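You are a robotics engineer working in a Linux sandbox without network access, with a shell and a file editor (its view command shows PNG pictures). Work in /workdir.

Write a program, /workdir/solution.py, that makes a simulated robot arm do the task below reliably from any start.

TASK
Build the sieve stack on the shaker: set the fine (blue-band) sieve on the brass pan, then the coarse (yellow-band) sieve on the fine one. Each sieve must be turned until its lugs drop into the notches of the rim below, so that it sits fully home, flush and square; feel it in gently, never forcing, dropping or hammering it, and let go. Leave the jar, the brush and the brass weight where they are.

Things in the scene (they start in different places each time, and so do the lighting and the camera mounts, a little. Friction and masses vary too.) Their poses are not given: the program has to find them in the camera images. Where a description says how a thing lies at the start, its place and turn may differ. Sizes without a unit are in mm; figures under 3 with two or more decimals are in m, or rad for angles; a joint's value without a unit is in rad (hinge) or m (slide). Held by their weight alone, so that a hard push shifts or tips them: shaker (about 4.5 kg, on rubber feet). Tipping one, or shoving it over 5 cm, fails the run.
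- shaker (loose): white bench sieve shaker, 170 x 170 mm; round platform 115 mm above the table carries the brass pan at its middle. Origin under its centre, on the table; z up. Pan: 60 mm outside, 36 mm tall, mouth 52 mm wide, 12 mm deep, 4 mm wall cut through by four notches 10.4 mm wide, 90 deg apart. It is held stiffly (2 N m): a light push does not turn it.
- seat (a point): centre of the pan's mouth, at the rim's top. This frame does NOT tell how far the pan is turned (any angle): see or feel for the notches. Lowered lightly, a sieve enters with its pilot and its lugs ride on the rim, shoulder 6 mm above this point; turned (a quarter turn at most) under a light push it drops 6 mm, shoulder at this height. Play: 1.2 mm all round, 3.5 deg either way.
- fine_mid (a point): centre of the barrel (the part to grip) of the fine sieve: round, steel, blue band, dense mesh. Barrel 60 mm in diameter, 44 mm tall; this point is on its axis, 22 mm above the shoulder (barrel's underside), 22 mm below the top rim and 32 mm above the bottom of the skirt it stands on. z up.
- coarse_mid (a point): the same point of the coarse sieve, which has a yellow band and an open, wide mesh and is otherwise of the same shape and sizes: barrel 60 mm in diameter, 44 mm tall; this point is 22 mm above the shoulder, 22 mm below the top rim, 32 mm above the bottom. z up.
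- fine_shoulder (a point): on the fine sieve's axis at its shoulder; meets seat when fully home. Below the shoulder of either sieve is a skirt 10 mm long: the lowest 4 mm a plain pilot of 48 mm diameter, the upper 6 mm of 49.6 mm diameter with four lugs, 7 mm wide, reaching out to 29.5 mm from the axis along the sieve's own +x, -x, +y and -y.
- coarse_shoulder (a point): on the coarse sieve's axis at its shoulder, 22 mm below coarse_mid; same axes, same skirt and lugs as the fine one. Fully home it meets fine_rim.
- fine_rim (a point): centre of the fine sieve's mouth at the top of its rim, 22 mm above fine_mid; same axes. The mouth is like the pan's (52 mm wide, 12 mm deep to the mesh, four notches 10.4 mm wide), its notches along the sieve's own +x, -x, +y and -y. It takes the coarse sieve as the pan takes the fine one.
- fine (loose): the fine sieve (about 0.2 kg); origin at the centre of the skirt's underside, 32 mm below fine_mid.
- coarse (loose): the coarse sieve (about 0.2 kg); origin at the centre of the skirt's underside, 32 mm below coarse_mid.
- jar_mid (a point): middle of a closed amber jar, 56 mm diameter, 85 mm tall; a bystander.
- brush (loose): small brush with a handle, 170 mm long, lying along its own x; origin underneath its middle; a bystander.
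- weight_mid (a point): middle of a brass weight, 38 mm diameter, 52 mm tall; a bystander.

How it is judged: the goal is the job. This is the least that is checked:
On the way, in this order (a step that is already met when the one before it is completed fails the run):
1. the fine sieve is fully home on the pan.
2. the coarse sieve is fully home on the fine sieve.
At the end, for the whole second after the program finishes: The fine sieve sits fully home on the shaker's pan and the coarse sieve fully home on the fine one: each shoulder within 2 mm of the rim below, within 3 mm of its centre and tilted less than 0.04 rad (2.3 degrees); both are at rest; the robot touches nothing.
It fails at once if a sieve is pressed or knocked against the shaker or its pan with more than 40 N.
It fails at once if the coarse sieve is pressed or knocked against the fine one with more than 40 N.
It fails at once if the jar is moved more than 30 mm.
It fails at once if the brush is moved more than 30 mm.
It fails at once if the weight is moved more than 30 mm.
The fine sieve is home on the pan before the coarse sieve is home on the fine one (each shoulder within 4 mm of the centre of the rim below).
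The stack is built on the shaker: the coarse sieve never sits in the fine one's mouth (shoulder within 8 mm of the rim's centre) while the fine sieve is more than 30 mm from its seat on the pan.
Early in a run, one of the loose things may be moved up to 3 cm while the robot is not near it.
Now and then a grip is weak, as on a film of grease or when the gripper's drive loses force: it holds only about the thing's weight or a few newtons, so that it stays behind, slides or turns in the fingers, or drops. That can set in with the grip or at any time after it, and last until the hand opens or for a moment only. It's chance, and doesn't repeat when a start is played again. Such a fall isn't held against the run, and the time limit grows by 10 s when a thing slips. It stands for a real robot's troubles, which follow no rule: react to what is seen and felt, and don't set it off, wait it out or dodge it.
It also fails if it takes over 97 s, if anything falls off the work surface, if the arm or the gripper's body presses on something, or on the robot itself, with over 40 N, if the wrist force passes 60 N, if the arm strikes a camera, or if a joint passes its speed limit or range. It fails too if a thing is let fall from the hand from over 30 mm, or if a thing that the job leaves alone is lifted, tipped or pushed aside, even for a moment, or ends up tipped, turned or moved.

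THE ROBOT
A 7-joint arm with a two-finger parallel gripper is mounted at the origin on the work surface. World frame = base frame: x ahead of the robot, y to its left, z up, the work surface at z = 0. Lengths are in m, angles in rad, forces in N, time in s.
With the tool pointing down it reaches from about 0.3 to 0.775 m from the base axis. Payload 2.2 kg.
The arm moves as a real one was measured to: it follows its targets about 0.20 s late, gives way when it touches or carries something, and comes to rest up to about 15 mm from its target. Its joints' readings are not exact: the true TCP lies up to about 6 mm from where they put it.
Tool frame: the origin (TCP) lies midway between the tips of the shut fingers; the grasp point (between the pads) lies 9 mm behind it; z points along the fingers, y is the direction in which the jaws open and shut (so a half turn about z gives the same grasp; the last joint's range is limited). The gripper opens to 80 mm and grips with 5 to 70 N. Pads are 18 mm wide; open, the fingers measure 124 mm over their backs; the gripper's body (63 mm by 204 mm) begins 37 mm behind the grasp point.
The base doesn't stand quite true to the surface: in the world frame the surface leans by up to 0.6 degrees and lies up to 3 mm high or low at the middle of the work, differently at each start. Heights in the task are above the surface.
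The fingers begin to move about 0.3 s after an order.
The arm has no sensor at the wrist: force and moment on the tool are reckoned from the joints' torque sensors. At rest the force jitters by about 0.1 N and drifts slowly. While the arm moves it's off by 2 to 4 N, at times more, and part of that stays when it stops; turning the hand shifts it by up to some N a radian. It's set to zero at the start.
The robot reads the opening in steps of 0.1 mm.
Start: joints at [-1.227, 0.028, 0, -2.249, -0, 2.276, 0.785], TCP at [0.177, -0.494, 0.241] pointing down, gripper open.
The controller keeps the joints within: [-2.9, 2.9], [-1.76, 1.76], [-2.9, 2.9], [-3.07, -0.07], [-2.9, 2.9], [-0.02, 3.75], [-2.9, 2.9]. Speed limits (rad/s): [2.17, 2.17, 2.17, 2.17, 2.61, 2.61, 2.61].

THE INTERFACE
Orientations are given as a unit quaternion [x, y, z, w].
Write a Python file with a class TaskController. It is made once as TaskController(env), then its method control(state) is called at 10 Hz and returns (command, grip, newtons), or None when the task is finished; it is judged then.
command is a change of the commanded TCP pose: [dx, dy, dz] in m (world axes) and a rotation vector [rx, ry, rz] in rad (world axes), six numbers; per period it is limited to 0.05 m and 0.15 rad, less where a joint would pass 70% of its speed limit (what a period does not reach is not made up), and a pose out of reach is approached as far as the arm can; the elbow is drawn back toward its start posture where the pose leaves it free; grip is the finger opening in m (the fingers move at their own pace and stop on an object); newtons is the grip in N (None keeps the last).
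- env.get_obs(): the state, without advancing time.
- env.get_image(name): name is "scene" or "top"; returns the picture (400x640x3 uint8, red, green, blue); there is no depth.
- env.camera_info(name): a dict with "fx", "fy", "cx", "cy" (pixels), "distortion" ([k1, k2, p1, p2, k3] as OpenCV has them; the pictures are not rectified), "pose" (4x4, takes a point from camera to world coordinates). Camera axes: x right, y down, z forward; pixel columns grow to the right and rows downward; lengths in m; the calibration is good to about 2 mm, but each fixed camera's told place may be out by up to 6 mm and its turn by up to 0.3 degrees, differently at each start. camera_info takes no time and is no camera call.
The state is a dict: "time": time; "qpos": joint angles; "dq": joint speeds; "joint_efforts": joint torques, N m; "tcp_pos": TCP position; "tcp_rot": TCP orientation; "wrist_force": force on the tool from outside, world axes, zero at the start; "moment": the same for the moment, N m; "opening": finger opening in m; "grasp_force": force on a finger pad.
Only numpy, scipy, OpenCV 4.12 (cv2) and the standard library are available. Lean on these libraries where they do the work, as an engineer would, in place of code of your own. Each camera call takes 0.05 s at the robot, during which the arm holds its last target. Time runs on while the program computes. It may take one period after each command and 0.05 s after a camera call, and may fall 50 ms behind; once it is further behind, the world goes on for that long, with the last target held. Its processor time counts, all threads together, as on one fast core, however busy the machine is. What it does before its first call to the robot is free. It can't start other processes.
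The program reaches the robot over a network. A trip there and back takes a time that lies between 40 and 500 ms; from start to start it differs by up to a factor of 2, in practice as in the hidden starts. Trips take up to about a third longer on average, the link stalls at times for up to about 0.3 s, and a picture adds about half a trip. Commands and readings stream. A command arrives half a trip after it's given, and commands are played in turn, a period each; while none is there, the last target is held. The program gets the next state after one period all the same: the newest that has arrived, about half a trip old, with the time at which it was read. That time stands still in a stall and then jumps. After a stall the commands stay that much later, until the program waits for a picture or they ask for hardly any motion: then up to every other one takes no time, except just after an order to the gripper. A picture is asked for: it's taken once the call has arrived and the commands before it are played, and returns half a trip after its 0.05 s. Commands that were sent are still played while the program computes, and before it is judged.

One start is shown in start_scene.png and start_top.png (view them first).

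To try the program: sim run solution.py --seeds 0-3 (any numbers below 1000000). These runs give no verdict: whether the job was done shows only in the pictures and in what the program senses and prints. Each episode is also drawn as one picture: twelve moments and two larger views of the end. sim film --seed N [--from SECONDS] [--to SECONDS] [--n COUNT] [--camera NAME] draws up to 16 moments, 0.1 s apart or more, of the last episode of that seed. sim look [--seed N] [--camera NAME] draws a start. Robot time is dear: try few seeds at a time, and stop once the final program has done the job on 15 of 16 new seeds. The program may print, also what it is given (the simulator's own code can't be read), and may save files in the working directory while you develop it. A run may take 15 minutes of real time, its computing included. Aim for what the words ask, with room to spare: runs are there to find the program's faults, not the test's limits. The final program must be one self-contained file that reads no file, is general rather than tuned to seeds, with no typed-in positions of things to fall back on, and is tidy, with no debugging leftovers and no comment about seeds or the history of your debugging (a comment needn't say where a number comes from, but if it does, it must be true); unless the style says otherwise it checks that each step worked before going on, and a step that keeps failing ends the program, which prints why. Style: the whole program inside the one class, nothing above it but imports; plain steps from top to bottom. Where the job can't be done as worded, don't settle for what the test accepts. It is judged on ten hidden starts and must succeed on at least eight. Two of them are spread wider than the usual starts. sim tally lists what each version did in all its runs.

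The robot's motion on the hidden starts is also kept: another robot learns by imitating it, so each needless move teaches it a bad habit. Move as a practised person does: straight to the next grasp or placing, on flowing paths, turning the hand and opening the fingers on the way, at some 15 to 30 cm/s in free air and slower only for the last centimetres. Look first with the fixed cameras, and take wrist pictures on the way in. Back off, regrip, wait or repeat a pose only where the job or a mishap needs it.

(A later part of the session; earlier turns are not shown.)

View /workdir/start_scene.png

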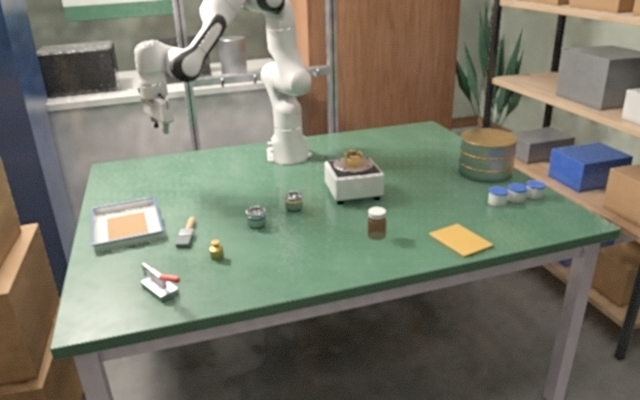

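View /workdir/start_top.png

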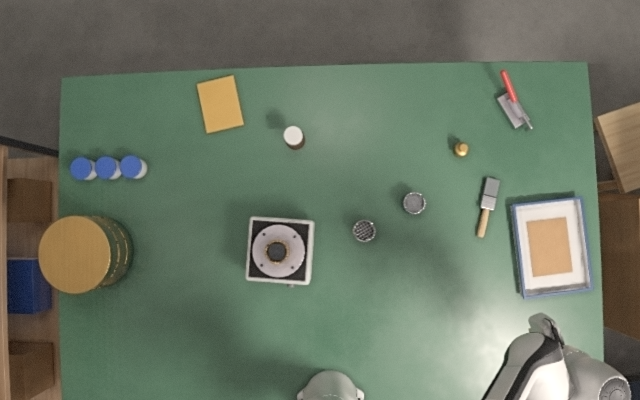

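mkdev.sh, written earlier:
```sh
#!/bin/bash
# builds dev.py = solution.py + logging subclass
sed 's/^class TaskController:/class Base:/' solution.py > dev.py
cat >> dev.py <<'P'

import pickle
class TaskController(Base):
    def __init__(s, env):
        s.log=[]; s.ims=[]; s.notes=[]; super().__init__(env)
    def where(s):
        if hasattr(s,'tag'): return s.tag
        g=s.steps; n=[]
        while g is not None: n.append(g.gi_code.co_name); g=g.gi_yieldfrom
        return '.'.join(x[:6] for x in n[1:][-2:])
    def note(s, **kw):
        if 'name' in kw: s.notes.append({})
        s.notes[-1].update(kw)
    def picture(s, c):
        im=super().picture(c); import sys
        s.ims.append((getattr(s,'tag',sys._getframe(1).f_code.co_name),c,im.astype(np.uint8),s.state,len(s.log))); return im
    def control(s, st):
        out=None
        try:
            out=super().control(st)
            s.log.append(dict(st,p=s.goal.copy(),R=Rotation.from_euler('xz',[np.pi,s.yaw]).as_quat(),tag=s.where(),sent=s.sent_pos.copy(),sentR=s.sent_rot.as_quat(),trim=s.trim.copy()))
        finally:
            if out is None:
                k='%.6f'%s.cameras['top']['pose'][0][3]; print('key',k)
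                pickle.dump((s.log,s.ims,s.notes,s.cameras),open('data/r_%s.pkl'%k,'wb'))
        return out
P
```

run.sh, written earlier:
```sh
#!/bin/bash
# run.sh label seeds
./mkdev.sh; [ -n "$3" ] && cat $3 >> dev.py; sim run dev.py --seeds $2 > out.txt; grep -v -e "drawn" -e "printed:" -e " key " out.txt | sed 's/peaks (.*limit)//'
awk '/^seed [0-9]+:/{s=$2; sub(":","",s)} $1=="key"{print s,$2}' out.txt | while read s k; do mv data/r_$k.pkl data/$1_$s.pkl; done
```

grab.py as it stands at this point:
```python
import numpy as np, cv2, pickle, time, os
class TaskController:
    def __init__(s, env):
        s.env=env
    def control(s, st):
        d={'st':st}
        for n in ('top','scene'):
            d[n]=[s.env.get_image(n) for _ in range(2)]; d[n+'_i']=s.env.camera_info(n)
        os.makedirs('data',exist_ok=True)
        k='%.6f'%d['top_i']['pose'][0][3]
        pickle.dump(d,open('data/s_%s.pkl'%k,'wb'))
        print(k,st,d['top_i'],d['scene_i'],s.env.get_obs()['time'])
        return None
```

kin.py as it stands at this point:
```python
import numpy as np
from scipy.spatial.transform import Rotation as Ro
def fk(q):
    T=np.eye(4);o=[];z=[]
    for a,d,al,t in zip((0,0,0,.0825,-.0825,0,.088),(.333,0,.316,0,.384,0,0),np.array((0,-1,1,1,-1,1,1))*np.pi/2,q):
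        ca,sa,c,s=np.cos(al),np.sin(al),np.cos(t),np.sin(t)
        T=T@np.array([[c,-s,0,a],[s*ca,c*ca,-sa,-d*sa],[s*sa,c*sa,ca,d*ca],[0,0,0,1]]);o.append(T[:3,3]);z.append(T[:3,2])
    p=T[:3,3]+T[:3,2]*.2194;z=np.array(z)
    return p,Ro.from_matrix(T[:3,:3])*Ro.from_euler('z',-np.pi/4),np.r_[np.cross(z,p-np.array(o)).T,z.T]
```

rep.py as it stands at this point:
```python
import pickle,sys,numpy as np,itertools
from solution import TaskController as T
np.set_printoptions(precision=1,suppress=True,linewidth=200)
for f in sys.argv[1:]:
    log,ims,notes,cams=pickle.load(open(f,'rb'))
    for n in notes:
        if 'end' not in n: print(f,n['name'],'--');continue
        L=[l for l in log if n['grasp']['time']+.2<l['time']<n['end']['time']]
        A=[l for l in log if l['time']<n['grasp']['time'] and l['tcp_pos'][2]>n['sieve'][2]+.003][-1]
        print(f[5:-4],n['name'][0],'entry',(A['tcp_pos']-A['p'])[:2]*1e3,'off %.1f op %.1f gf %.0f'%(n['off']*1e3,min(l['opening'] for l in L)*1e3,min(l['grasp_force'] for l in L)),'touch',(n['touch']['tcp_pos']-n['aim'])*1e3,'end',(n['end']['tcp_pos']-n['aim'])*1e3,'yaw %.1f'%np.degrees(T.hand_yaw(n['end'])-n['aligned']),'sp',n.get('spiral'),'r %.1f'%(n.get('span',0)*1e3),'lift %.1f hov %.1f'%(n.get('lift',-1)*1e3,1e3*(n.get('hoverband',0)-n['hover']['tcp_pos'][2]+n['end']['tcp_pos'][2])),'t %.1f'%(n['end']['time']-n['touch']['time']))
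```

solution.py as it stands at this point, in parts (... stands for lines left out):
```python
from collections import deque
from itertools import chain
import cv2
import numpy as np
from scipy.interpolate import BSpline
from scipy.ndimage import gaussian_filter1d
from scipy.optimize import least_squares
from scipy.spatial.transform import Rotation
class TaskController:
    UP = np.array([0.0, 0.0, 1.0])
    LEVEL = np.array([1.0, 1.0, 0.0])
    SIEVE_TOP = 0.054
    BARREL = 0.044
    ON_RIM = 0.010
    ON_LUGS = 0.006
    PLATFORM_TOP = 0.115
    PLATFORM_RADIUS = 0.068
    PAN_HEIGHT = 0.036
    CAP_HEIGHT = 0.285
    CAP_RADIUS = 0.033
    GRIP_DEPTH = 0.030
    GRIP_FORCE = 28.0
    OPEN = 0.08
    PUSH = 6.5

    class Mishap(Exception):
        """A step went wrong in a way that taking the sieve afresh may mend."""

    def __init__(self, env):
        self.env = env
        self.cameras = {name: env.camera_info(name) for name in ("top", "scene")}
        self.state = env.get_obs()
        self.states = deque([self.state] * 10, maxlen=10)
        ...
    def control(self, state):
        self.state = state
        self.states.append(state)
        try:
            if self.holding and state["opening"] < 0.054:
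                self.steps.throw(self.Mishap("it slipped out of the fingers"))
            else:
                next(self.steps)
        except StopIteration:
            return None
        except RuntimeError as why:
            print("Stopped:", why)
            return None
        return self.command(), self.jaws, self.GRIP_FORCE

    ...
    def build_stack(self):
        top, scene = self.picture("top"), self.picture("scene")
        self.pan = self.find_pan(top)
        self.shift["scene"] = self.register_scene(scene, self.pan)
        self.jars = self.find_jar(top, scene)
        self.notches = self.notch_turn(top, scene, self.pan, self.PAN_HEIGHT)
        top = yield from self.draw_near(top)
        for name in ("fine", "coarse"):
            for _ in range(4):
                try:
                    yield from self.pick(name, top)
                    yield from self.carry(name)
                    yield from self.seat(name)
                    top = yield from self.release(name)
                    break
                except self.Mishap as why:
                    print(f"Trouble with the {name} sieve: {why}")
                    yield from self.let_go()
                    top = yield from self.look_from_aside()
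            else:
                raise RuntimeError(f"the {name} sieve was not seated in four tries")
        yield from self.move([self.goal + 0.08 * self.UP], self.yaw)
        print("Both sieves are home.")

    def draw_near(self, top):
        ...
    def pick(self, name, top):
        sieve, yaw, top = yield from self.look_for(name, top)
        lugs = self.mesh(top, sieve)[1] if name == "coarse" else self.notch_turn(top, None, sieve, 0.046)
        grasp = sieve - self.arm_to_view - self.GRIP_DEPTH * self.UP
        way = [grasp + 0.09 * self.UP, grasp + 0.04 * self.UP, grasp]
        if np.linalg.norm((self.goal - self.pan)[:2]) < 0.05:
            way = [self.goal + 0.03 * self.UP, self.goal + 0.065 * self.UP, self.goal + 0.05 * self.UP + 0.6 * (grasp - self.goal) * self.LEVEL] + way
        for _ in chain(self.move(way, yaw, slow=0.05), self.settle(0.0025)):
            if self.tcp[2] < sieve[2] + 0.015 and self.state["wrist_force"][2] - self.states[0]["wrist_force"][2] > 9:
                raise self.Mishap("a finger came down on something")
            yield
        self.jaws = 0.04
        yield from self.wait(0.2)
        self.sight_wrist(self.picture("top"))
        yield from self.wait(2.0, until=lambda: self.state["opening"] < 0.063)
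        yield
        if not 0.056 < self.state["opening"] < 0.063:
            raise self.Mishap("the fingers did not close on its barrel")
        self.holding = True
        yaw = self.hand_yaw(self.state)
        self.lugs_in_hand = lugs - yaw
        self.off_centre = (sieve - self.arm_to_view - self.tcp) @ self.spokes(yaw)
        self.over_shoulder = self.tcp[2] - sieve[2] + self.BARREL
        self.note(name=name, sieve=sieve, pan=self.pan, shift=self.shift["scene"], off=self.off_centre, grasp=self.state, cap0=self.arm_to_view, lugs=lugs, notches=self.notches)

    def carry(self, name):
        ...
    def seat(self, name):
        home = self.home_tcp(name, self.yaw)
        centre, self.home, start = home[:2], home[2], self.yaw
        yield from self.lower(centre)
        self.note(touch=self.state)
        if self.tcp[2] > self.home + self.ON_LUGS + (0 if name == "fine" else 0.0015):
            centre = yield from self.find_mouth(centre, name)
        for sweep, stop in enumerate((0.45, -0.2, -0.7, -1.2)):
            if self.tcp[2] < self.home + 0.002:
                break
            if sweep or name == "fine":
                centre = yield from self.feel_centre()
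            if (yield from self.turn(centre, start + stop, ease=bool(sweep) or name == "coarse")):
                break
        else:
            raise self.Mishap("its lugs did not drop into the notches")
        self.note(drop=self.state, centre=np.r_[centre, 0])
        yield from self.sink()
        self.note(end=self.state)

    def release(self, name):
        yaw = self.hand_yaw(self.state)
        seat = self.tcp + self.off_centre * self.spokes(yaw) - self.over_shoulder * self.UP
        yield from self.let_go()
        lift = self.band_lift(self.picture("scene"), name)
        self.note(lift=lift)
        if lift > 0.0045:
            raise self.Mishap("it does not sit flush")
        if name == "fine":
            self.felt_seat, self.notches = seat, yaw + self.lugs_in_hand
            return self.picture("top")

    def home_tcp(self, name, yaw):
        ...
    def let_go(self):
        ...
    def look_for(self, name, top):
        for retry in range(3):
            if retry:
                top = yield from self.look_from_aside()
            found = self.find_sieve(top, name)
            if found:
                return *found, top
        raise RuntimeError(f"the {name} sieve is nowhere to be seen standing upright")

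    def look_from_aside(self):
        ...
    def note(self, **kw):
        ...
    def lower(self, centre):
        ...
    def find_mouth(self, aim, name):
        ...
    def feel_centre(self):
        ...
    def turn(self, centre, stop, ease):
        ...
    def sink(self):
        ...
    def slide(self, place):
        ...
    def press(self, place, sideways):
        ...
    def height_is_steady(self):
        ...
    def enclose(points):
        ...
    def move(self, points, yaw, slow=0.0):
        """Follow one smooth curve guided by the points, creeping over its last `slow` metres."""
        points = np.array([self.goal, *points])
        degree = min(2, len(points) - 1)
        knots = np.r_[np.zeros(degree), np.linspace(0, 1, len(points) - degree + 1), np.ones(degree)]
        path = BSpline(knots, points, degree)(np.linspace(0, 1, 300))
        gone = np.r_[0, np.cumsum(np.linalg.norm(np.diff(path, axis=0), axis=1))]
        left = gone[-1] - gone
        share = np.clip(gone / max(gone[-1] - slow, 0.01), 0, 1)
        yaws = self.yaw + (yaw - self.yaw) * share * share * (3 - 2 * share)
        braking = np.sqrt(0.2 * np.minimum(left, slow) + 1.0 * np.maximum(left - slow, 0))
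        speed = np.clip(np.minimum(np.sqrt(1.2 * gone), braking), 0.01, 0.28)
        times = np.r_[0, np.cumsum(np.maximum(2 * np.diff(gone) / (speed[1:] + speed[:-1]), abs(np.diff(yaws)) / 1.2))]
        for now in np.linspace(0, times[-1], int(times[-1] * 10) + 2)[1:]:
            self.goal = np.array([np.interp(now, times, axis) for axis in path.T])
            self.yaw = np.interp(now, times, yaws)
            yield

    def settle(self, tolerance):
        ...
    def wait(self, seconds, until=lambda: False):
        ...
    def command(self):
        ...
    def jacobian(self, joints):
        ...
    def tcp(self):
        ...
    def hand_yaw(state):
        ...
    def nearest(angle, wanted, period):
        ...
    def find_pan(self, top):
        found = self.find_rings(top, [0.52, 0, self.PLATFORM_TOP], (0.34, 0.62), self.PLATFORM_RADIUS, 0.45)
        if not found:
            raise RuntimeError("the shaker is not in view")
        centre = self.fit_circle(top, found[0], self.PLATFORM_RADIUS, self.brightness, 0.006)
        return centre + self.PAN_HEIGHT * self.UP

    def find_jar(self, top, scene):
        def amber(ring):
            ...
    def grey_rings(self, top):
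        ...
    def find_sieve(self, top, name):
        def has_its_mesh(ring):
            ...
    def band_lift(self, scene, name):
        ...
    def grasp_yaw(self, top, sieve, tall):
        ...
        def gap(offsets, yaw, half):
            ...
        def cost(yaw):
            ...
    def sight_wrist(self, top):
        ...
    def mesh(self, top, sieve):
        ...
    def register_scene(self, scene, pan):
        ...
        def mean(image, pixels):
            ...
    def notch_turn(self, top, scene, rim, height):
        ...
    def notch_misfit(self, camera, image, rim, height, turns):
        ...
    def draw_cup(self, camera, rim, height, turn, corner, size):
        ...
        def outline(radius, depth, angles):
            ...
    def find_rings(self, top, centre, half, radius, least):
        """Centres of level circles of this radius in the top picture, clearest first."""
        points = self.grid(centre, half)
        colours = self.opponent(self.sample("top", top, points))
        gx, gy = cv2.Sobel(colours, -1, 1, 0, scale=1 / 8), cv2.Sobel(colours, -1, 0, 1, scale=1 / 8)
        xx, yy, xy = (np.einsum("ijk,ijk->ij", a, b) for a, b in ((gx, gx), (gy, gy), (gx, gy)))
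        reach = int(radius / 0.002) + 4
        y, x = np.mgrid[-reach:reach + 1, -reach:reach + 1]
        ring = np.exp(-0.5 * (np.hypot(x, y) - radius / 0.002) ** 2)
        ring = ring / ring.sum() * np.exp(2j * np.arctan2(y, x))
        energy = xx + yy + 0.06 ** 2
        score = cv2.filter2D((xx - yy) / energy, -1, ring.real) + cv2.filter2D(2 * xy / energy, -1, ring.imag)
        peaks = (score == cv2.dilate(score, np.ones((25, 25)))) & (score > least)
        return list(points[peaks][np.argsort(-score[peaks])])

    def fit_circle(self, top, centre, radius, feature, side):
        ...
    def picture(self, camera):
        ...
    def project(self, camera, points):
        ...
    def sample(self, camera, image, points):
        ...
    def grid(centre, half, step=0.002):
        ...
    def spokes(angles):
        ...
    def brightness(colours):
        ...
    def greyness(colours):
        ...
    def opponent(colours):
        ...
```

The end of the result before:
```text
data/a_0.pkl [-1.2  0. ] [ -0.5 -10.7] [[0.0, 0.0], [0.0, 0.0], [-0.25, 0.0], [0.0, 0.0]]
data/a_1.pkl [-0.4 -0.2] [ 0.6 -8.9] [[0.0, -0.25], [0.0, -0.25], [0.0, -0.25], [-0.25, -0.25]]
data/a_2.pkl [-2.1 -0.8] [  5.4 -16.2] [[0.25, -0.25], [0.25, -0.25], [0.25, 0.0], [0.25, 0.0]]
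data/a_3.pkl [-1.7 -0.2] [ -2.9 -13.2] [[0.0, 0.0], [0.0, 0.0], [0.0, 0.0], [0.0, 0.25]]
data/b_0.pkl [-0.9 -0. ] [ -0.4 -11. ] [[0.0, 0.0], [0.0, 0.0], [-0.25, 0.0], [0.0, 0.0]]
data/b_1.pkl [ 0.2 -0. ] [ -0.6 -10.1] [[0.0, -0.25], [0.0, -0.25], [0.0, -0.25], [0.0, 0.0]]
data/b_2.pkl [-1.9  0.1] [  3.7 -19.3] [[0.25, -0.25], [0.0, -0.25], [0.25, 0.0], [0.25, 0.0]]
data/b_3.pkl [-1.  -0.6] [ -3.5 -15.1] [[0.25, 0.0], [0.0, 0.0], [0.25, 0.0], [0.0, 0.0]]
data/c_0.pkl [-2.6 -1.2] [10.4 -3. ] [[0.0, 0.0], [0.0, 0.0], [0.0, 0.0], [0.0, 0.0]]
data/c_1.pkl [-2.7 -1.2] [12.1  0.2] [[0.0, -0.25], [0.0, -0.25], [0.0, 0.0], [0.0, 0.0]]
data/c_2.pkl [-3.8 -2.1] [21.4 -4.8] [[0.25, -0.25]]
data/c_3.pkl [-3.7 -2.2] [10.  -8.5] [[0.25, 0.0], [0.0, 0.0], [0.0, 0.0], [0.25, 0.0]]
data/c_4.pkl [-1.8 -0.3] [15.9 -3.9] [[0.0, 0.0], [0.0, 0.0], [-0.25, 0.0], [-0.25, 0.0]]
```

```bash
cd /workdir; cp solution.py v2.py; cat > solution.py <<'E'
from collections import deque
from itertools import chain

import cv2
import numpy as np
from scipy.interpolate import BSpline
from scipy.ndimage import gaussian_filter1d
from scipy.optimize import least_squares
from scipy.spatial.transform import Rotation


class TaskController:
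    """Stacks the fine and then the coarse sieve on the shaker's pan.

    The cameras give places to a few millimetres and notches to a few degrees; the rest is
    felt. Every step is a generator that yields once per control period.
    """

    UP = np.array([0.0, 0.0, 1.0])
    LEVEL = np.array([1.0, 1.0, 0.0])

    SIEVE_TOP = 0.054        # rim of a sieve above what it stands on
    BARREL = 0.044           # shoulder to rim
    ON_RIM = 0.010           # height above home with the pilot standing on the rim below
    ON_LUGS = 0.006          # height above home with the pilot in and the lugs riding
    BANDS = {"fine": 0.025, "coarse": 0.066}  # height of each band above the pan when home
    PLATFORM_TOP = 0.115
    PLATFORM_RADIUS = 0.068
    PAN_HEIGHT = 0.036
    COARSE_CONTRAST = 0.022  # only the coarse mesh shows a grid stronger than this
    CAP_HEIGHT = 0.285       # dark cap on top of the wrist, on the tool's axis, above the TCP
    CAP_RADIUS = 0.033

    OPEN = 0.08
    SHUT = 0.04
    GRIP_DEPTH = 0.030       # fingertips below the sieve's rim
    GRIP_FORCE = 28.0
    PUSH = 6.5               # newtons downward while feeling a sieve in

    class Mishap(Exception):
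        """A step went wrong in a way that taking the sieve afresh may mend."""

    def __init__(self, env):
        self.env = env
        self.cameras = {name: env.camera_info(name) for name in ("top", "scene")}
        self.shift = {"top": np.zeros(2), "scene": np.zeros(2)}  # pixels; ties "scene" to "top"
        self.arm_to_view = np.zeros(3)  # where the top camera sees the hand, less the arm's reading
        self.last_seen = {}

        self.state = env.get_obs()
        self.states = deque([self.state] * 10, maxlen=10)
        self.goal, self.yaw = self.tcp.copy(), self.hand_yaw
        self.goals = deque([self.tcp] * 9, maxlen=9)
        self.sent_pos = self.tcp + 0.001 * self.UP  # the arm hangs a little below its target
        self.sent_rot = Rotation.from_quat(self.state["tcp_rot"])
        self.friction, self.trim = np.zeros(7), np.zeros(6)
        self.jaws, self.holding, self.push = self.OPEN, False, np.zeros(3)
        self.steps = self.build_stack()

    def control(self, state):
        self.state = state
        self.states.append(state)
        try:
            if self.holding and state["opening"] < self.SHUT + 0.005:
                self.steps.throw(self.Mishap("it slipped out of the fingers"))
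            else:
                next(self.steps)
        except StopIteration:
            return None
        except RuntimeError as why:
            print("Stopped:", why)
            return None
        return self.command(), self.jaws, self.GRIP_FORCE

    # ---- The job ----

    def build_stack(self):
        top = self.survey()
        top = yield from self.draw_near(top)
        for name in ("fine", "coarse"):
            for _ in range(4):
                try:
                    yield from self.pick(name, top)
                    yield from self.carry(name)
                    yield from self.seat(name)
                    top = yield from self.release(name)
                    break
                except self.Mishap as why:
                    print(f"Trouble with the {name} sieve: {why}")
                    yield from self.let_go()
                    top = self.picture("top")
            else:
                raise RuntimeError(f"the {name} sieve was not seated in four tries")
        yield from self.move([self.goal + 0.08 * self.UP], self.yaw)
        print("Both sieves are home.")

    def survey(self):
        """Find the pan, its notches and the jar while the arm is out of the way."""
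        top, scene = self.picture("top"), self.picture("scene")
        if not self.sight_pan(top):
            raise RuntimeError("the shaker is not in view")
        self.shift["scene"] = self.pan_shift(scene)
        self.notches = self.notch_turn({"top": top, "scene": scene}, self.pan, self.PAN_HEIGHT)
        self.jars = [ring for ring in self.grey_rings(top) if self.is_jar(top, scene, ring)]
        for name in ("fine", "coarse"):
            self.find_sieve(top, name)
        return top

    def draw_near(self, top):
        """Head for the fine sieve and look again just before the hand would hide it."""
        sieve, yaw, top = yield from self.look_for("fine", top)
        back = (self.goal - sieve) * self.LEVEL
        yield from self.move([sieve + 0.14 * back / np.linalg.norm(back) + 0.08 * self.UP], yaw)
        yield from self.wait(0.3)
        top = self.picture("top")
        self.sight_pan(top)
        if not self.sight_wrist(top):
            raise RuntimeError("the top camera does not show the wrist")
        return top

    def pick(self, name, top):
        """Grip the sieve by its barrel and work out how it sits in the hand."""
        sieve, yaw, top = yield from self.look_for(name, top)
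        if name == "coarse":
            lugs = self.mesh(top, sieve)[1]
        else:
            lugs = self.notch_turn({"top": top}, sieve, self.BARREL)

        grasp = sieve - self.arm_to_view - self.GRIP_DEPTH * self.UP
        way = [grasp + 0.09 * self.UP, grasp + 0.04 * self.UP, grasp]
        if self.apart(self.goal, self.pan) < 0.1:
            onward = self.goal + 0.05 * self.UP + 0.6 * (grasp - self.goal) * self.LEVEL
            way = [self.goal + 0.035 * self.UP, self.goal + 0.07 * self.UP, onward] + way
        elif self.goal[2] < 0.1:
            way = [self.goal + 0.04 * self.UP, self.goal + 0.09 * self.UP] + way
        arrival = self.wait(1.5, until=lambda: np.linalg.norm((self.tcp - grasp) * [1, 1, 0.5]) < 0.0025)
        for _ in chain(self.move(way, yaw, slow=0.05), arrival):
            bump = self.state["wrist_force"][2] - self.states[0]["wrist_force"][2]
            if bump > 8:
                raise self.Mishap("a finger came down on something")
            yield

        self.jaws = self.SHUT
        yield from self.wait(0.2)
        top = self.picture("top")
        self.sight_pan(top)
        self.sight_wrist(top)
        yield from self.wait(2.0, until=lambda: self.state["opening"] < 0.062)
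        if not 0.057 < self.state["opening"] < 0.062:
            raise self.Mishap("the fingers did not close on its barrel")
        self.holding = True
        self.lugs_in_hand = lugs - self.hand_yaw
        self.off_centre = (sieve - self.arm_to_view - self.tcp) @ self.spokes(self.hand_yaw)
        self.over_shoulder = self.tcp[2] - sieve[2] + self.BARREL

    def carry(self, name):
        """Bring the sieve over its seat, with its lugs a little short of the notches."""
        aligned = self.notches - self.lugs_in_hand
        handy = np.arctan2(self.pan[1], self.pan[0]) - 0.7
        self.aligned = aligned + np.pi / 2 * np.round((handy - aligned) / (np.pi / 2))
        yaw = self.aligned + (0.19 if name == "fine" else 0.07)

        hover = self.home_tcp(name, yaw) + (self.ON_RIM + 0.012) * self.UP
        way, distance = [self.goal + 0.015 * self.UP, hover], self.apart(hover, self.goal)
        if distance > 0.05:
            crest = hover + 0.02 * self.UP + (self.goal - hover) * self.LEVEL * min(0.3 + 0.14 / distance, 1)
            way = [self.goal + 0.04 * self.UP, self.goal + 0.11 * self.UP, crest, hover + 0.035 * self.UP, hover]
        yield from self.move(way, yaw, slow=0.025)
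        if name == "fine":
            yield
            self.follow_pan(self.picture("scene"))
            self.sight_wrist(self.picture("top"))

    def seat(self, name):
        """Set the sieve down, find the mouth, and turn it until it drops home."""
        home = self.home_tcp(name, self.yaw)
        centre, self.home = home[:2], home[2]
        yield from self.lower(centre)
        if self.tcp[2] > self.home + self.ON_LUGS + (0 if name == "fine" else 0.0015):
            centre = yield from self.find_mouth(centre, name)

        for sweep, stop in enumerate((-0.26, 0.4, 0.9, 1.4, 1.9)):
            if self.tcp[2] < self.home + 0.002:
                break
            if sweep == 2:
                yield from self.regrip()
            if sweep or name == "fine":
                centre = yield from self.feel_centre()
            if (yield from self.turn(centre, self.aligned + stop, ease=sweep > 0 or name == "coarse")):
                break
        else:
            raise self.Mishap("its lugs did not drop into the notches")
        yield from self.sink()

    def release(self, name):
        """Let go and see that the sieve sits flush. Returns a top picture if one is still needed."""
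        yaw = self.hand_yaw
        seat = self.tcp + self.off_centre * self.spokes(yaw) - self.over_shoulder * self.UP
        yield from self.let_go()
        if not self.is_flush(self.picture("scene"), name):
            yield from self.step_aside()
            if not self.is_flush(self.picture("scene"), name):
                raise self.Mishap("it does not sit flush")
        if name == "coarse":
            return None
        self.felt_seat, self.notches = seat, yaw + self.lugs_in_hand
        return self.picture("top")

    def home_tcp(self, name, yaw):
        """Where the arm will read its TCP when the held sieve is home."""
        seat = self.pan - self.arm_to_view if name == "fine" else self.felt_seat + self.BARREL * self.UP
        return seat - self.off_centre * self.spokes(yaw) + self.over_shoulder * self.UP

    def let_go(self):
        self.jaws, self.holding, self.push = self.OPEN, False, np.zeros(3)
        self.goal[2] = max(self.goal[2], self.tcp[2])
        yield from self.wait(3.0, until=lambda: self.state["opening"] > 0.064)
        if self.state["opening"] <= 0.064:
            raise RuntimeError("the fingers do not open")

    def look_for(self, name, top):
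        """The sieve's rim, the yaw to grip it with and the picture that shows it."""
        for retry in range(4):
            if retry:
                yield from self.step_aside()
                top = self.picture("top")
            found = self.find_sieve(top, name)
            if found:
                return *found, top
        raise RuntimeError(f"the {name} sieve is nowhere to be seen standing upright")

    def step_aside(self):
        """Lift the hand and swing it out of the cameras' way."""
        bearing = np.arctan2(self.goal[1], self.goal[0])
        bearing += -0.55 if bearing > -0.9 else 1.2
        above = np.r_[self.goal[:2], np.clip(self.goal[2] + 0.09, 0.17, 0.3)]
        aside = 0.45 * self.spokes(bearing) + max(above[2], 0.29 if bearing > -0.4 else 0.2) * self.UP
        yield from self.move([(self.goal + above) / 2, above, aside], bearing)
        yield from self.wait(0.2)

    # ---- Feeling the sieve in ----

    def lower(self, centre):
        """Creep down until the sieve stands on something."""
        self.goal[:2] = centre
        for _ in range(60):
            self.goal[2] = max(self.goal[2] - 0.002, min(self.goal[2], self.tcp[2] - 0.008))
            yield
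            if self.tcp[2] < self.home - 0.007:
                break
            if self.tcp[2] - self.goals[-5][2] > 0.004 and self.height_is_steady():
                return
        raise self.Mishap("the hand sank past its seat")

    def find_mouth(self, aim, name):
        """Slide outward in a spiral until the pilot drops in, or proves to be in already."""
        level, angle, trace = self.tcp[2], 0.0, []
        room = 0.003 if name == "fine" else 0.005  # the fine sieve's own play adds to the coarse one's
        for reach in np.arange(0.0025, 0.013, 0.00018):
            angle += 0.45
            yield from self.slide(aim + reach * self.spokes(angle)[:2])
            trace.append(self.tcp[:2])
            if self.tcp[2] < level - 0.002:
                self.home = level - self.ON_RIM
                return self.tcp[:2]
            centre, radius = self.enclose(trace)
            if reach > room + 0.004 and radius < room:
                self.home = level - self.ON_LUGS
                return centre
            if name == "coarse" and reach > 0.009:
                return centre
        yield from self.wait(0)
        for _ in range(8):
            yield from self.slide(aim)
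        raise self.Mishap("its pilot did not find the mouth")

    def feel_centre(self):
        """Run the pilot once round the inside of the mouth and return to the middle."""
        way, trace = self.goal - self.tcp, [self.tcp[:2]]
        for tick in range(19):
            outward = self.spokes(np.arctan2(way[1], way[0]) + 0.5 * tick)[:2]
            yield from self.slide(self.enclose(trace)[0] + 0.007 * outward * (tick < 15))
            trace.append(self.tcp[:2])
        return self.enclose(trace)[0]

    def turn(self, centre, stop, ease):
        """Turn under a light push; true once the sieve drops or the notches hold it.

        It can drop only while centred. With `ease` it is turned slowly and eased from side to
        side, so that it crosses the centre even of a mouth that shifts in its own play.
        """
        level, torque = min(self.tcp[2], self.home + self.ON_LUGS + 0.001), self.state["moment"][2]
        rate, sense = (0.009 if ease else 0.02), np.sign(stop - self.yaw)
        side = ease * np.array([-centre[1], centre[0]]) / np.linalg.norm(centre)
        hold = np.zeros(2)
        for tick in range(int(abs(stop - self.yaw) / rate) + 4):
            self.yaw += np.clip(stop - self.yaw, -rate, rate)
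            miss, sway = centre - self.tcp[:2], side * np.sin(0.5 * tick)
            hold = np.clip(hold + 160 * (miss - 0.8 * side * (miss @ side)), -3, 3)
            yield from self.press(centre + 0.004 * sway, hold + 1.5 * sway)
            if self.tcp[2] < level - 0.0015 or sense * (torque - self.state["moment"][2]) > 0.7:
                return True
        return False

    def sink(self):
        """Stop turning and give way sideways while the sieve goes down to its shoulder."""
        self.yaw = self.hand_yaw
        for tick in range(25):
            yield from self.press(self.tcp[:2] if tick < 4 else self.goal[:2], np.zeros(2))
            if tick > 4 and self.height_is_steady() and self.tcp[2] < self.home + 0.002:
                return

    def regrip(self):
        """Let the sieve square itself on its lugs and take a fresh hold."""
        yield from self.let_go()
        self.jaws = self.SHUT
        yield from self.wait(2.0, until=lambda: self.state["opening"] < 0.062)
        self.holding = True
        self.home = self.tcp[2] - self.ON_LUGS

    def slide(self, place):
        way = place - self.tcp[:2]
        yield from self.press(place, 1.5 * way / max(np.linalg.norm(way), 0.002))

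    def press(self, place, sideways):
        """One period of the light push at this place, with a sideways force in newtons."""
        self.goal = np.r_[place, max(self.tcp[2], self.home - 0.002)]
        self.push = np.r_[sideways, -self.PUSH]
        yield

    def height_is_steady(self):
        before = self.states[-3]
        return before["tcp_pos"][2] - self.tcp[2] < 0.003 * (self.state["time"] - before["time"])

    # ---- Moving ----

    def move(self, points, yaw, slow=0.0):
        """Follow one smooth curve guided by the points, creeping over its last `slow` metres."""
        points = np.array([self.goal, *points])
        degree = min(2, len(points) - 1)
        knots = np.r_[np.zeros(degree), np.linspace(0, 1, len(points) - degree + 1), np.ones(degree)]
        path = BSpline(knots, points, degree)(np.linspace(0, 1, 300))
        gone = np.r_[0, np.cumsum(np.linalg.norm(np.diff(path, axis=0), axis=1))]
        left = gone[-1] - gone
        clear = min(0.04, gone[-1] / 4)  # no turning until the fingers are clear
        share = np.clip((gone - clear) / max(gone[-1] - slow - clear, 0.01), 0, 1)
        yaws = self.yaw + (yaw - self.yaw) * share * share * (3 - 2 * share)
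        braking = np.sqrt(0.2 * np.minimum(left, slow) + np.maximum(left - slow, 0))
        speed = np.clip(np.minimum(np.sqrt(1.2 * gone), braking), 0.01, 0.28)
        spans = np.maximum(2 * np.diff(gone) / (speed[1:] + speed[:-1]), abs(np.diff(yaws)) / 1.1)
        times = np.r_[0, np.cumsum(spans)]
        for now in np.linspace(0, times[-1], int(times[-1] * 10) + 2)[1:]:
            self.goal = np.array([np.interp(now, times, axis) for axis in path.T])
            self.yaw = np.interp(now, times, yaws)
            yield

    def wait(self, seconds, until=lambda: False):
        for _ in range(round(seconds * 10)):
            if until():
                return
            yield

    def command(self):
        """The step toward the goal, leading it by what sag, joint friction and the push take up."""
        joints = self.state["qpos"]
        upright = Rotation.from_euler("xz", [np.pi, self.yaw])
        twist = (upright * Rotation.from_quat(self.state["tcp_rot"]).inv()).as_rotvec()
        jacobian = self.jacobian(joints)
        inverse = np.linalg.pinv(jacobian)
        elbow_drift = -0.4 * joints[2] * (np.eye(7) - inverse @ jacobian)[:, 2]
        to_go = inverse @ np.r_[self.goal - self.tcp, twist * [0.3, 0.3, 1]] + elbow_drift
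        self.friction = np.clip(0.7 * self.friction + to_go / 0.005, -1, 1)
        force = self.push + (2.8 + 2.0 * self.holding) * self.UP
        torque = self.friction * [0.7, 0.9, 0.7, 0.85, 0.5, 0.6, 0.25] + force @ jacobian[:3]
        stiffness = np.diag([40, 30, 50, 25, 35, 25, 10]) + jacobian.T @ np.diag([400] * 3 + [15] * 3) @ jacobian

        # What remains is trimmed out while the hand moves slowly in free air.
        self.goals.append(self.goal.copy())
        if not self.push.any() and np.ptp(self.goals, axis=0).max() < 0.025:
            recent = np.array(self.goals)[:-2]
            miss = np.r_[np.clip(self.tcp, recent.min(0), recent.max(0)) - self.tcp, twist]
            self.trim = np.clip(self.trim + miss * [0.1, 0.1, 0, 0.06, 0.06, 0], -0.005, 0.005)
        elif not self.push.any():
            self.trim *= 0.9

        lead = jacobian @ np.linalg.solve(stiffness, torque) + self.trim
        target, rotation = self.goal + lead[:3], Rotation.from_rotvec(lead[3:]) * upright
        step = np.r_[target - self.sent_pos, (rotation * self.sent_rot.inv()).as_rotvec()]
        step /= max(1, abs(inverse @ step).max() / 0.13, np.linalg.norm(step[3:]) / 0.14)
        self.sent_pos = self.sent_pos + step[:3]
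        self.sent_rot = Rotation.from_rotvec(step[3:]) * self.sent_rot
        return step

    def jacobian(self, joints):
        frame, origins, axes = np.eye(4), [], []
        lengths, offsets = (0, 0, 0, 0.0825, -0.0825, 0, 0.088), (0.333, 0, 0.316, 0, 0.384, 0, 0)
        for a, d, sa, angle in zip(lengths, offsets, (0, -1, 1, 1, -1, 1, 1), joints):
            ca, c, s = 1 - abs(sa), np.cos(angle), np.sin(angle)
            frame = frame @ [[c, -s, 0, a], [s * ca, c * ca, -sa, -d * sa], [s * sa, c * sa, ca, d * ca], [0, 0, 0, 1]]
            origins.append(frame[:3, 3])
            axes.append(frame[:3, 2])
        return np.c_[np.cross(axes, self.tcp - origins), axes].T

    # ---- Seeing: the things ----

    def sight_pan(self, top):
        """Locate the pan's rim from the round platform that carries it; false if that is hidden."""
        found = self.find_rings(top, [0.52, 0, self.PLATFORM_TOP], (0.34, 0.62), self.PLATFORM_RADIUS, 0.55)
        if found:
            platform = self.fit_circle(top, found[0], self.PLATFORM_RADIUS, self.brightness, 0.006)
            self.pan = platform + self.PAN_HEIGHT * self.UP
        return bool(found)

    def pan_shift(self, scene):
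        """How many pixels from its expected place the scene picture shows the pan."""
        edge = self.project("scene", self.near_side(self.pan - 0.042 * self.UP, self.PLATFORM_RADIUS, 1.5, 40))
        depths = np.linspace(0.004, 0.028, 8)[:, None, None] * self.UP
        flanks = self.project("scene", self.near_side(self.pan, 0.03, np.pi / 2, 2) - depths)
        shifts = np.mgrid[-11:11:0.25, -9:9:0.25].reshape(2, -1).T

        def contrast(image, pixels, inward):
            inside, outside = (np.float32((pixels + step).reshape(-1, 2) + shifts[:, None]) for step in (inward, -inward))
            return (cv2.remap(image, inside, None, cv2.INTER_LINEAR) - cv2.remap(image, outside, None, cv2.INTER_LINEAR)).mean(1)

        light = np.log(self.brightness(scene) + 10)
        brass = np.log((scene[..., 0] + 10) / (scene[..., 2] + 10))
        score = contrast(light, edge, np.array([0, -1])) + contrast(brass, flanks, np.array([[1.5, 0], [-1.5, 0]]))
        return shifts[score.argmax()]

    def follow_pan(self, scene):
        """Allow for the shaker having been moved since the top camera last saw it."""
        per_metre = (self.project("scene", self.pan + 0.01 * np.eye(3)[:2]) - self.project("scene", self.pan)) / 0.01
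        shift = self.pan_shift(scene)
        if np.linalg.norm(shift) > 1.2:
            self.pan = self.pan + np.r_[np.linalg.solve(per_metre.T, shift), 0]

    def sight_wrist(self, top):
        """Tie the arm's readings to the top camera by the cap on the wrist; false if not seen."""
        cap = self.tcp - Rotation.from_quat(self.state["tcp_rot"]).apply(self.CAP_HEIGHT * self.UP)
        found = [ring for ring in self.find_rings(top, cap, (0.06, 0.06), self.CAP_RADIUS, 0.3) if self.apart(ring, cap) < 0.025]
        if found:
            self.arm_to_view = self.fit_circle(top, found[0], self.CAP_RADIUS, lambda c: -self.brightness(c), 0) - cap
        return bool(found)

    def grey_rings(self, top):
        """Round, colourless tops of a sieve's size on the table: the sieves and the jar's lid."""
        rings = self.find_rings(top, [0.52, 0, self.SIEVE_TOP], (0.34, 0.62), 0.031, 0.42)
        colours = [self.inner_colour(top, ring) for ring in rings]
        return [ring for ring, colour in zip(rings, colours)
                if np.ptp(colour) < 0.15 * colour.max() and self.apart(ring, self.pan) > 0.1]

    def is_jar(self, top, scene, ring):
        """The jar has a bright, plain lid above an amber side."""
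        side = cv2.getRectSubPix(scene, (11, 17), tuple(self.project("scene", ring - 0.025 * self.UP)))
        amber = np.percentile(self.opponent(side)[..., 1], 75)
        bright = np.log(self.inner_colour(top, ring).mean() / 190)
        return amber + 0.5 * bright > 0.06 and self.mesh(top, ring)[0] < self.COARSE_CONTRAST

    def find_sieve(self, top, name):
        """The centre of the sieve's rim and the yaw to grip it with, or None if it isn't seen."""
        def has_its_mesh(ring):
            return (self.mesh(top, ring)[0] > self.COARSE_CONTRAST) == (name == "coarse")

        rings = self.grey_rings(top)
        matches = [ring for ring in rings if has_its_mesh(ring) and all(self.apart(ring, jar) > 0.05 for jar in self.jars)]
        if matches:
            ring = self.last_seen[name] = min(matches, key=lambda r: self.apart(r, self.last_seen.get(name, r)))
            sieve = self.fit_circle(top, ring, 0.031, self.greyness, 0.006 if name == "fine" else 0.012)
            tall = [(self.pan, 0.12)] + [(other, 0.03) for other in rings + self.jars if other is not ring]
            return sieve, self.grasp_yaw(top, sieve, tall)

        # After a mishap it may have been left on the stack, where it hides the pan's brass rim.
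        rim = self.sample("top", top, self.pan + 0.028 * self.spokes(np.linspace(0, 2 * np.pi, 40))[None])
        if self.apart(self.tcp, self.pan) > 0.2 and np.median(self.opponent(rim)[..., 2]) < 0.18:
            perch = self.pan + (self.ON_LUGS + self.BARREL * (1 if name == "fine" else 2)) * self.UP
            if self.find_rings(top, perch, (0.05, 0.05), 0.029, 0.3) and has_its_mesh(perch):
                return perch, np.arctan2(perch[1], perch[0]) - 0.7
        return None

    def grasp_yaw(self, top, sieve, tall):
        """The yaw that keeps the fingers off every neighbour and the hand's body off the tall ones."""
        points = self.grid(sieve, (0.11, 0.11))
        grey = cv2.GaussianBlur(self.greyness(self.sample("top", top, points)), (0, 0), 1)
        edges = (points - sieve)[np.hypot(*np.gradient(grey)) > 0.025][:, :2]
        edges = edges[np.linalg.norm(edges, axis=1) > 0.047]

        def gap(offsets, yaw, half):
            local = offsets @ [[np.cos(yaw), -np.sin(yaw)], [np.sin(yaw), np.cos(yaw)]]
            return np.linalg.norm(np.maximum(abs(local) - half, 0), axis=-1).min(initial=1.0)

        def cost(yaw):
            fingers = gap(edges, yaw, (0.012, 0.062))
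            body = min(gap((place - sieve)[None, :2], yaw, (0.032, 0.102)) - radius for place, radius in tall)
            return max(0.03 - fingers, 0) + max(0.03 - body, 0) + 0.004 * abs(yaw + 0.4)

        return min(np.arctan2(sieve[1], sieve[0]) + np.linspace(-1.6, 1.6, 65), key=cost)

    def is_flush(self, scene, name):
        """Whether the sieve's coloured band is at the height it has when the sieve is home."""
        return self.band_lift(scene, name) < 0.004

    def band_lift(self, scene, name):
        lifts = np.arange(-0.02, 0.04, 0.0005)
        front = self.near_side(self.pan, 0.03, 0.9, 19) + (self.BANDS[name] + lifts)[:, None, None] * self.UP
        yellow = np.median(self.opponent(self.sample("scene", scene, front))[..., 2], axis=1)
        band = gaussian_filter1d(yellow, 6, order=2) * (1 if name == "fine" else -1)
        return lifts[np.argmax(band * (lifts > -0.005) * (lifts < 0.025))]

    def mesh(self, top, sieve):
        """Contrast and turn of a wire grid of 8 mm pitch; the coarse one's wires run along its lugs."""
        points = self.grid(sieve - 0.012 * self.UP, (0.024, 0.024), 0.001)
        light = self.brightness(self.sample("top", top, points))
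        window = np.clip((0.023 - self.apart(points, sieve)) / 0.008, 0, 1)
        ripple = (light / np.average(light, weights=window) - 1) * window
        spectrum = abs(np.fft.fft2(ripple, (256, 256))) / window.sum()
        u, v = np.meshgrid(np.fft.fftfreq(256), np.fft.fftfreq(256), indexing="ij")
        peak = np.argmax(spectrum * (abs(np.hypot(u, v) - 1 / 8) < 0.008))
        return spectrum.flat[peak], np.arctan2(v.flat[peak], u.flat[peak])

    def notch_turn(self, pictures, rim, height):
        """The turn of a rim's four notches that best explains the pictures."""
        turns = np.radians(np.arange(0, 90, 5))
        misfit = sum(self.notch_misfit(camera, image, rim, height, turns) for camera, image in pictures.items())
        return np.angle(np.exp((misfit.min() - misfit) / 0.02 + 4j * turns).sum()) / 4

    def notch_misfit(self, camera, image, rim, height, turns):
        """For each turn, how badly a drawn cup with freely shaded faces matches the picture."""
        size = 37
        middle = self.project(camera, rim - 0.015 * self.UP)
        corner = middle - size // 2
        row, column = np.mgrid[:size, :size]
        patch = cv2.remap(image, np.float32(np.dstack([column, row]) + corner), None, cv2.INTER_LANCZOS4)
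        u, v = self.project(camera, rim) - corner
        around = np.arctan2(row - v, column - u)
        shading = np.dstack([np.ones_like(around)] + [wave(k * around) for k in (1, 2, 3) for wave in (np.cos, np.sin)])
        blur = 0.55 if camera == "top" else 0.8
        cups = [cv2.GaussianBlur(self.draw_cup(camera, rim, height, turn, corner, size), (0, 0), blur) for turn in turns]
        near = cv2.dilate(np.uint8(np.mean(cups, 0)[..., 0] < 0.5), cv2.getStructuringElement(cv2.MORPH_ELLIPSE, (7, 7))) > 0
        seen = self.opponent(patch)[near]
        seen -= seen.mean(0)
        misfit = []
        for cup in cups:
            model = np.dstack([cup[..., [k]] * shading[..., :n] for k, n in enumerate((7, 3, 3, 3, 3, 3, 3, 5))])[near]
            colours = np.linalg.solve(model.T @ model + 0.3 * np.eye(model.shape[1]), model.T @ seen)
            misfit.append(np.log(np.sum((seen - model @ colours) ** 2)))
        return np.array(misfit)

    def draw_cup(self, camera, rim, height, turn, corner, size):
        """Each pixel's share of: background, side, band, collar, notch floor, inner wall, floor, rim."""
        canvas = np.zeros((4 * size, 4 * size), np.uint8)
        full = np.linspace(0, 2 * np.pi, 40)
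        arcs = turn + np.arange(4)[:, None] * np.pi / 2 + np.linspace(0.2, np.pi / 2 - 0.2, 9)

        def outline(radius, depth, angles):
            pixels = self.project(camera, rim - depth * self.UP + radius * self.spokes(angles))
            return np.int32(np.round(((pixels - corner) * 4 + 1.5) * 16))

        drums = ((0.03, height, 0.021), (0.03, 0.021, 0.013), (0.03, 0.013, 0.008),
                 (0.03, 0.008, 0.008), (0.026, 0.008, 0.008), (0.025, 0.011, 0.011))
        for face, (radius, low, high) in enumerate(drums, 1):
            hull = cv2.convexHull(np.r_[outline(radius, low, full), outline(radius, high, full)])
            cv2.fillConvexPoly(canvas, hull, face, shift=4)
        for depth in np.linspace(0.008, 0, 5):
            for inner, outer, face in ((0.026, 0.028, 5), (0.028, 0.03, 3)) if depth else ((0.0263, 0.0297, 7),):
                for wall in np.hstack([outline(inner, depth, arcs), outline(outer, depth, arcs[:, ::-1])]):
                    cv2.fillPoly(canvas, [wall], face, shift=4)
        return np.dstack([cv2.resize(np.float32(canvas == face), (size, size), interpolation=cv2.INTER_AREA) for face in range(8)])

    # ---- Seeing: circles and pixels ----

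    def find_rings(self, top, centre, half, radius, least):
        """Centres of level circles of this radius in the top picture, clearest first."""
        points = self.grid(centre, half)
        colours = self.opponent(self.sample("top", top, points))
        gx, gy = cv2.Sobel(colours, -1, 1, 0, scale=1 / 8), cv2.Sobel(colours, -1, 0, 1, scale=1 / 8)
        xx, yy, xy = (np.einsum("ijk,ijk->ij", a, b) for a, b in ((gx, gx), (gy, gy), (gx, gy)))
        reach = int(radius / 0.002) + 4
        y, x = np.mgrid[-reach:reach + 1, -reach:reach + 1]
        ring = np.exp(-0.5 * (np.hypot(x, y) - radius / 0.002) ** 2)
        ring = ring / ring.sum() * np.exp(2j * np.arctan2(y, x))
        energy = xx + yy + 0.06 ** 2
        score = cv2.filter2D((xx - yy) / energy, -1, ring.real) + cv2.filter2D(2 * xy / energy, -1, ring.imag)
        peaks = (score == cv2.dilate(score, np.ones((25, 25)))) & (score > least)
        return list(points[peaks][np.argsort(-score[peaks])])

    def fit_circle(self, top, centre, radius, feature, side):
        """Refine the centre of a disc, `side` thick, at whose outline `feature` falls off."""
        spokes = self.spokes(np.radians(np.arange(0, 360, 5)))
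        for span in (0.007, 0.004):
            toward = self.cameras["top"]["pose"][:3, 3] - centre
            outline = radius + side * np.maximum(0, spokes @ toward / toward[2])
            steps = np.linspace(-span, span, 33)
            rays = centre + spokes[:, None] * (outline[:, None] + steps)[..., None]
            fall = -np.gradient(feature(self.sample("top", top, rays)), axis=1)
            weight = np.maximum(fall - 0.6 * fall.max(1, keepdims=True), 0) + 1e-9
            edge_mm = 1000 * weight @ steps / weight.sum(1)
            fit = least_squares(lambda x: spokes[:, :2] @ x[:2] + x[2] - edge_mm, np.zeros(3), loss="cauchy", f_scale=0.6)
            centre = centre + fit.x * self.LEVEL / 1000
        return centre

    def picture(self, camera):
        image = self.env.get_image(camera).astype(np.float32)
        self.state = self.env.get_obs()
        return image

    def project(self, camera, points):
        info = self.cameras[camera]
        local = (points - info["pose"][:3, 3]) @ info["pose"][:3, :3]
        x, y = local[..., 0] / local[..., 2], local[..., 1] / local[..., 2]
        k1, k2, p1, p2, k3 = info["distortion"]
        r2 = x * x + y * y
        bend = 1 + r2 * (k1 + r2 * (k2 + r2 * k3)) + 2 * (p1 * y + p2 * x)
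        u, v = (x * bend + p2 * r2) * info["fx"] + info["cx"], (y * bend + p1 * r2) * info["fy"] + info["cy"]
        return np.stack([u, v], -1) + self.shift[camera]

    def sample(self, camera, image, points):
        pixels = np.float32(self.project(camera, points))
        return cv2.remap(image, pixels, None, cv2.INTER_CUBIC, borderMode=cv2.BORDER_REPLICATE)

    def inner_colour(self, top, ring):
        return self.sample("top", top, self.grid(ring, (0.014, 0.014))).mean((0, 1))

    def near_side(self, centre, radius, half_angle, count):
        """Points on the arc of a level circle that faces the scene camera."""
        toward = self.cameras["scene"]["pose"][:3, 3] - centre
        return centre + radius * self.spokes(np.arctan2(toward[1], toward[0]) + np.linspace(-half_angle, half_angle, count))

    # ---- Small helpers ----

    @property
    def tcp(self):
        return self.state["tcp_pos"]

    @property
    def hand_yaw(self):
        x, y, _ = Rotation.from_quat(self.state["tcp_rot"]).apply([1, 0, 0])
        return np.arctan2(y, x)

    @staticmethod
    def apart(a, b):
        return np.linalg.norm((a - b)[..., :2], axis=-1)

    @staticmethod
    def enclose(points):
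        centre, radius = cv2.minEnclosingCircle(np.float32(points) * 1000)
        return np.array(centre) / 1000, radius / 1000

    @staticmethod
    def grid(centre, half, step=0.002):
        x, y = np.mgrid[-half[0]:half[0] + step / 2:step, -half[1]:half[1] + step / 2:step]
        return np.dstack([x, y, 0 * x]) + centre

    @staticmethod
    def spokes(angles):
        return np.stack([np.cos(angles), np.sin(angles), 0 * angles], -1)

    @staticmethod
    def brightness(colours):
        return colours.mean(-1)

    @staticmethod
    def greyness(colours):
        """Near zero on steel, negative on the green table."""
        return colours @ np.float32([0.5, -1, 0.5]) / (colours.mean(-1) + 10)

    @staticmethod
    def opponent(colours):
        """Log brightness, red against green, yellow against blue."""
        return cv2.transform(np.log(np.maximum(colours, 0) + 20), np.array([[0.33, 0.33, 0.33], [2, -2, 0], [1, 1, -2]]))
E
sed -i '/yield from self.wait(0)$/d' solution.py
python3 - <<'E'
s=open('mkdev.sh').read()
s=s.replace("    def control(s, st):",'''    def look_for(s,name,top):
        r=yield from super().look_for(name,top); s._s=r[0]; return r
    def pick(s,name,top):
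        yield from super().pick(name,top)
        s.note(name=name,sieve=s._s,pan=s.pan,shift=s.shift['scene'],off=s.off_centre,grasp=s.state,cap0=s.arm_to_view,notches=s.notches)
    def lower(s,c):
        s.note(hover=s.state,cap1=s.arm_to_view,aim=np.r_[c,s.home],aligned=s.aligned)
        yield from super().lower(c); s.note(touch=s.state)
    def find_mouth(s,*a):
        n=len(s.log);z=s.tcp[2];r=yield from super().find_mouth(*a); s.note(spiral=(len(s.log)-n)*(1 if s.tcp[2]<z-.002 else -1)); return r
    def turn(s,c,*a,**k):
        s.note(centre=c,sweeps=s.notes[-1].get('sweeps',0)+1); return (yield from super().turn(c,*a,**k))
    def sink(s):
        yield from super().sink(); s.note(end=s.state)
    def band_lift(s,*a):
        r=super().band_lift(*a); s.note(lift=r); return r
    def control(s, st):''').replace("return '.'.join(x[:6] for x in n[1:][-2:])","n=[x for x in n if x not in('press','slide','wait','move')];return n[-1]")
open('mkdev.sh','w').write(s)
hy="from scipy.spatial.transform import Rotation as Ro\ndef hy(l):\n    x=Ro.from_quat(l['tcp_rot']).apply([1,0,0]);return np.arctan2(x[1],x[0])\n"
for f in('rep.py','pc.py','pt.py'):
    s=open(f).read().replace('T.hand_yaw','hy').replace("as T\n","as T\n"+hy,1)
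    if f=='rep.py':
        a=s.index("'r %.1f'");b=s.index("'t %.1f'");s=s[:a]+"'sw',n.get('sweeps',0),'lift %.1f'%(n.get('lift',-1)*1e3),"+s[b:]
    open(f,'w').write(s)
E
./run.sh d 2,5-11; python3 rep.py data/d_*.pkl
```

```text
seed 2: ran (75.26 s, 0.65 s of it while the program computed)
  : {'wrist_N': 8.75, 'joint_speed': 0.52}
    Both sieves are home.
seed 5: ran (33.8 s, 0.58 s of it while the program computed)
  : {'wrist_N': 7.36, 'joint_speed': 0.32}
    Both sieves are home.
seed 6: ran (38.66 s, 0.76 s of it while the program computed)
  : {'wrist_N': 8.49, 'joint_speed': 0.32}
    Both sieves are home.
seed 7: ran (37.62 s, 0.77 s of it while the program computed)
  : {'wrist_N': 9.13, 'joint_speed': 0.53}
    Both sieves are home.
seed 8: ran (58.98 s, 0.69 s of it while the program computed)
  : {'wrist_N': 9.48, 'joint_speed': 0.34}
    Trouble with the fine sieve: its lugs did not drop into the notches
    Stopped: the fine sieve is nowhere to be seen standing upright
seed 9: ran (32.39 s, 0.87 s of it while the program computed)
  : {'wrist_N': 8.0, 'joint_speed': 0.53}
    Both sieves are home.
seed 10: ran (37.59 s, 0.74 s of it while the program computed)
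  : {'wrist_N': 9.09, 'joint_speed': 0.46}
    Both sieves are home.
seed 11: ran (28.9 s, 0.48 s of it while the program computed)
  : {'wrist_N': 8.03, 'joint_speed': 0.39}
    Both sieves are home.
8 run
d_10 f entry [-1.8  2. ] off 0.4 op 59.5 gf 28 touch [ 0.8 -0.6 11.1] end [ 2.3 -4.9  1.7] yaw 2.2 sp 18 sw 2 lift -0.5 t 12.8
d_10 c entry [-2.8 -0.7] off 1.2 op 59.5 gf 28 touch [0.7 0.3 6. ] end [-2.1 -1.2  1. ] yaw -0.1 sp None sw 1 lift -0.5 t 1.9
d_11 f entry [-0.8 -0.5] off -0.2 op 59.5 gf 28 touch [ 0.4 -1.1 10.1] end [ 1.7 -1.3  1. ] yaw -2.1 sp 4 sw 1 lift 0.5 t 4.6
d_11 c entry [-2.9 -0.2] off -0.0 op 59.5 gf 28 touch [-0.1 -0.9  4.2] end [ 0.9 -1.4 -1.4] yaw 0.4 sp None sw 1 lift 0.5 t 1.6
d_2 f entry [-3.1  1.2] off -0.5 op 59.5 gf 0 touch [ 1.8 -0.1 12.1] end [ 1.  -3.2  2. ] yaw 45.0 sp 15 sw 3 lift 1.0 t 24.1
d_2 c entry [-3.6  0.6] off -1.0 op 59.5 gf 0 touch [ 0.5 -0.7  8.1] end [-1.1 -1.2  2.1] yaw 47.7 sp -38 sw 3 lift -1.0 t 26.4
d_5 f entry [-1.9  0.9] off -0.3 op 59.5 gf 28 touch [ 1.8 -0.3 15.8] end [ 4.1 -3.9  6.2] yaw -1.5 sp 17 sw 1 lift -1.0 t 5.6
d_5 c entry [-4. -1.] off 3.0 op 59.5 gf 28 touch [ 1.5 -0.9  8.5] end [-2.7 -0.3 -0.9] yaw -1.9 sp 12 sw 1 lift -0.5 t 3.3
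d_6 f entry [-2.   3.7] off 0.1 op 59.5 gf 28 touch [ 0.9 -0.6  7.6] end [-0.8  0.7  1.7] yaw -7.1 sp -26 sw 2 lift 3.0 t 11.5
d_6 c entry [-2.3  0.4] off -2.0 op 59.5 gf 28 touch [ 1.1 -0.7  9.2] end [ 4.7  0.7 -0.4] yaw 4.1 sp 18 sw 1 lift 1.5 t 2.5
d_7 f entry [-1.9  2. ] off 0.1 op 59.5 gf 28 touch [ 1.1 -1.  14.9] end [ 5.4 -9.3  5.1] yaw 2.3 sp 31 sw 1 lift -2.5 t 6.7
d_7 c entry [-4.7  2.8] off -1.7 op 59.5 gf 28 touch [ 1.1 -1.  10. ] end [-6.4  2.2  0.1] yaw -0.5 sp 25 sw 1 lift -2.0 t 4.4
data/d_8.pkl fine --
d_9 f entry [-2.7  1.4] off -0.1 op 59.5 gf 28 touch [ 0.8 -0.9  9.6] end [ 2.4 -2.5  0.3] yaw -4.9 sp 18 sw 1 lift -1.0 t 6.5
d_9 c entry [-0.4  2.3] off 0.4 op 59.5 gf 28 touch [0.4 0.1 4.6] end [-1.1 -1.5 -1.4] yaw -0.7 sp None sw 1 lift -1.0 t 1.8
```

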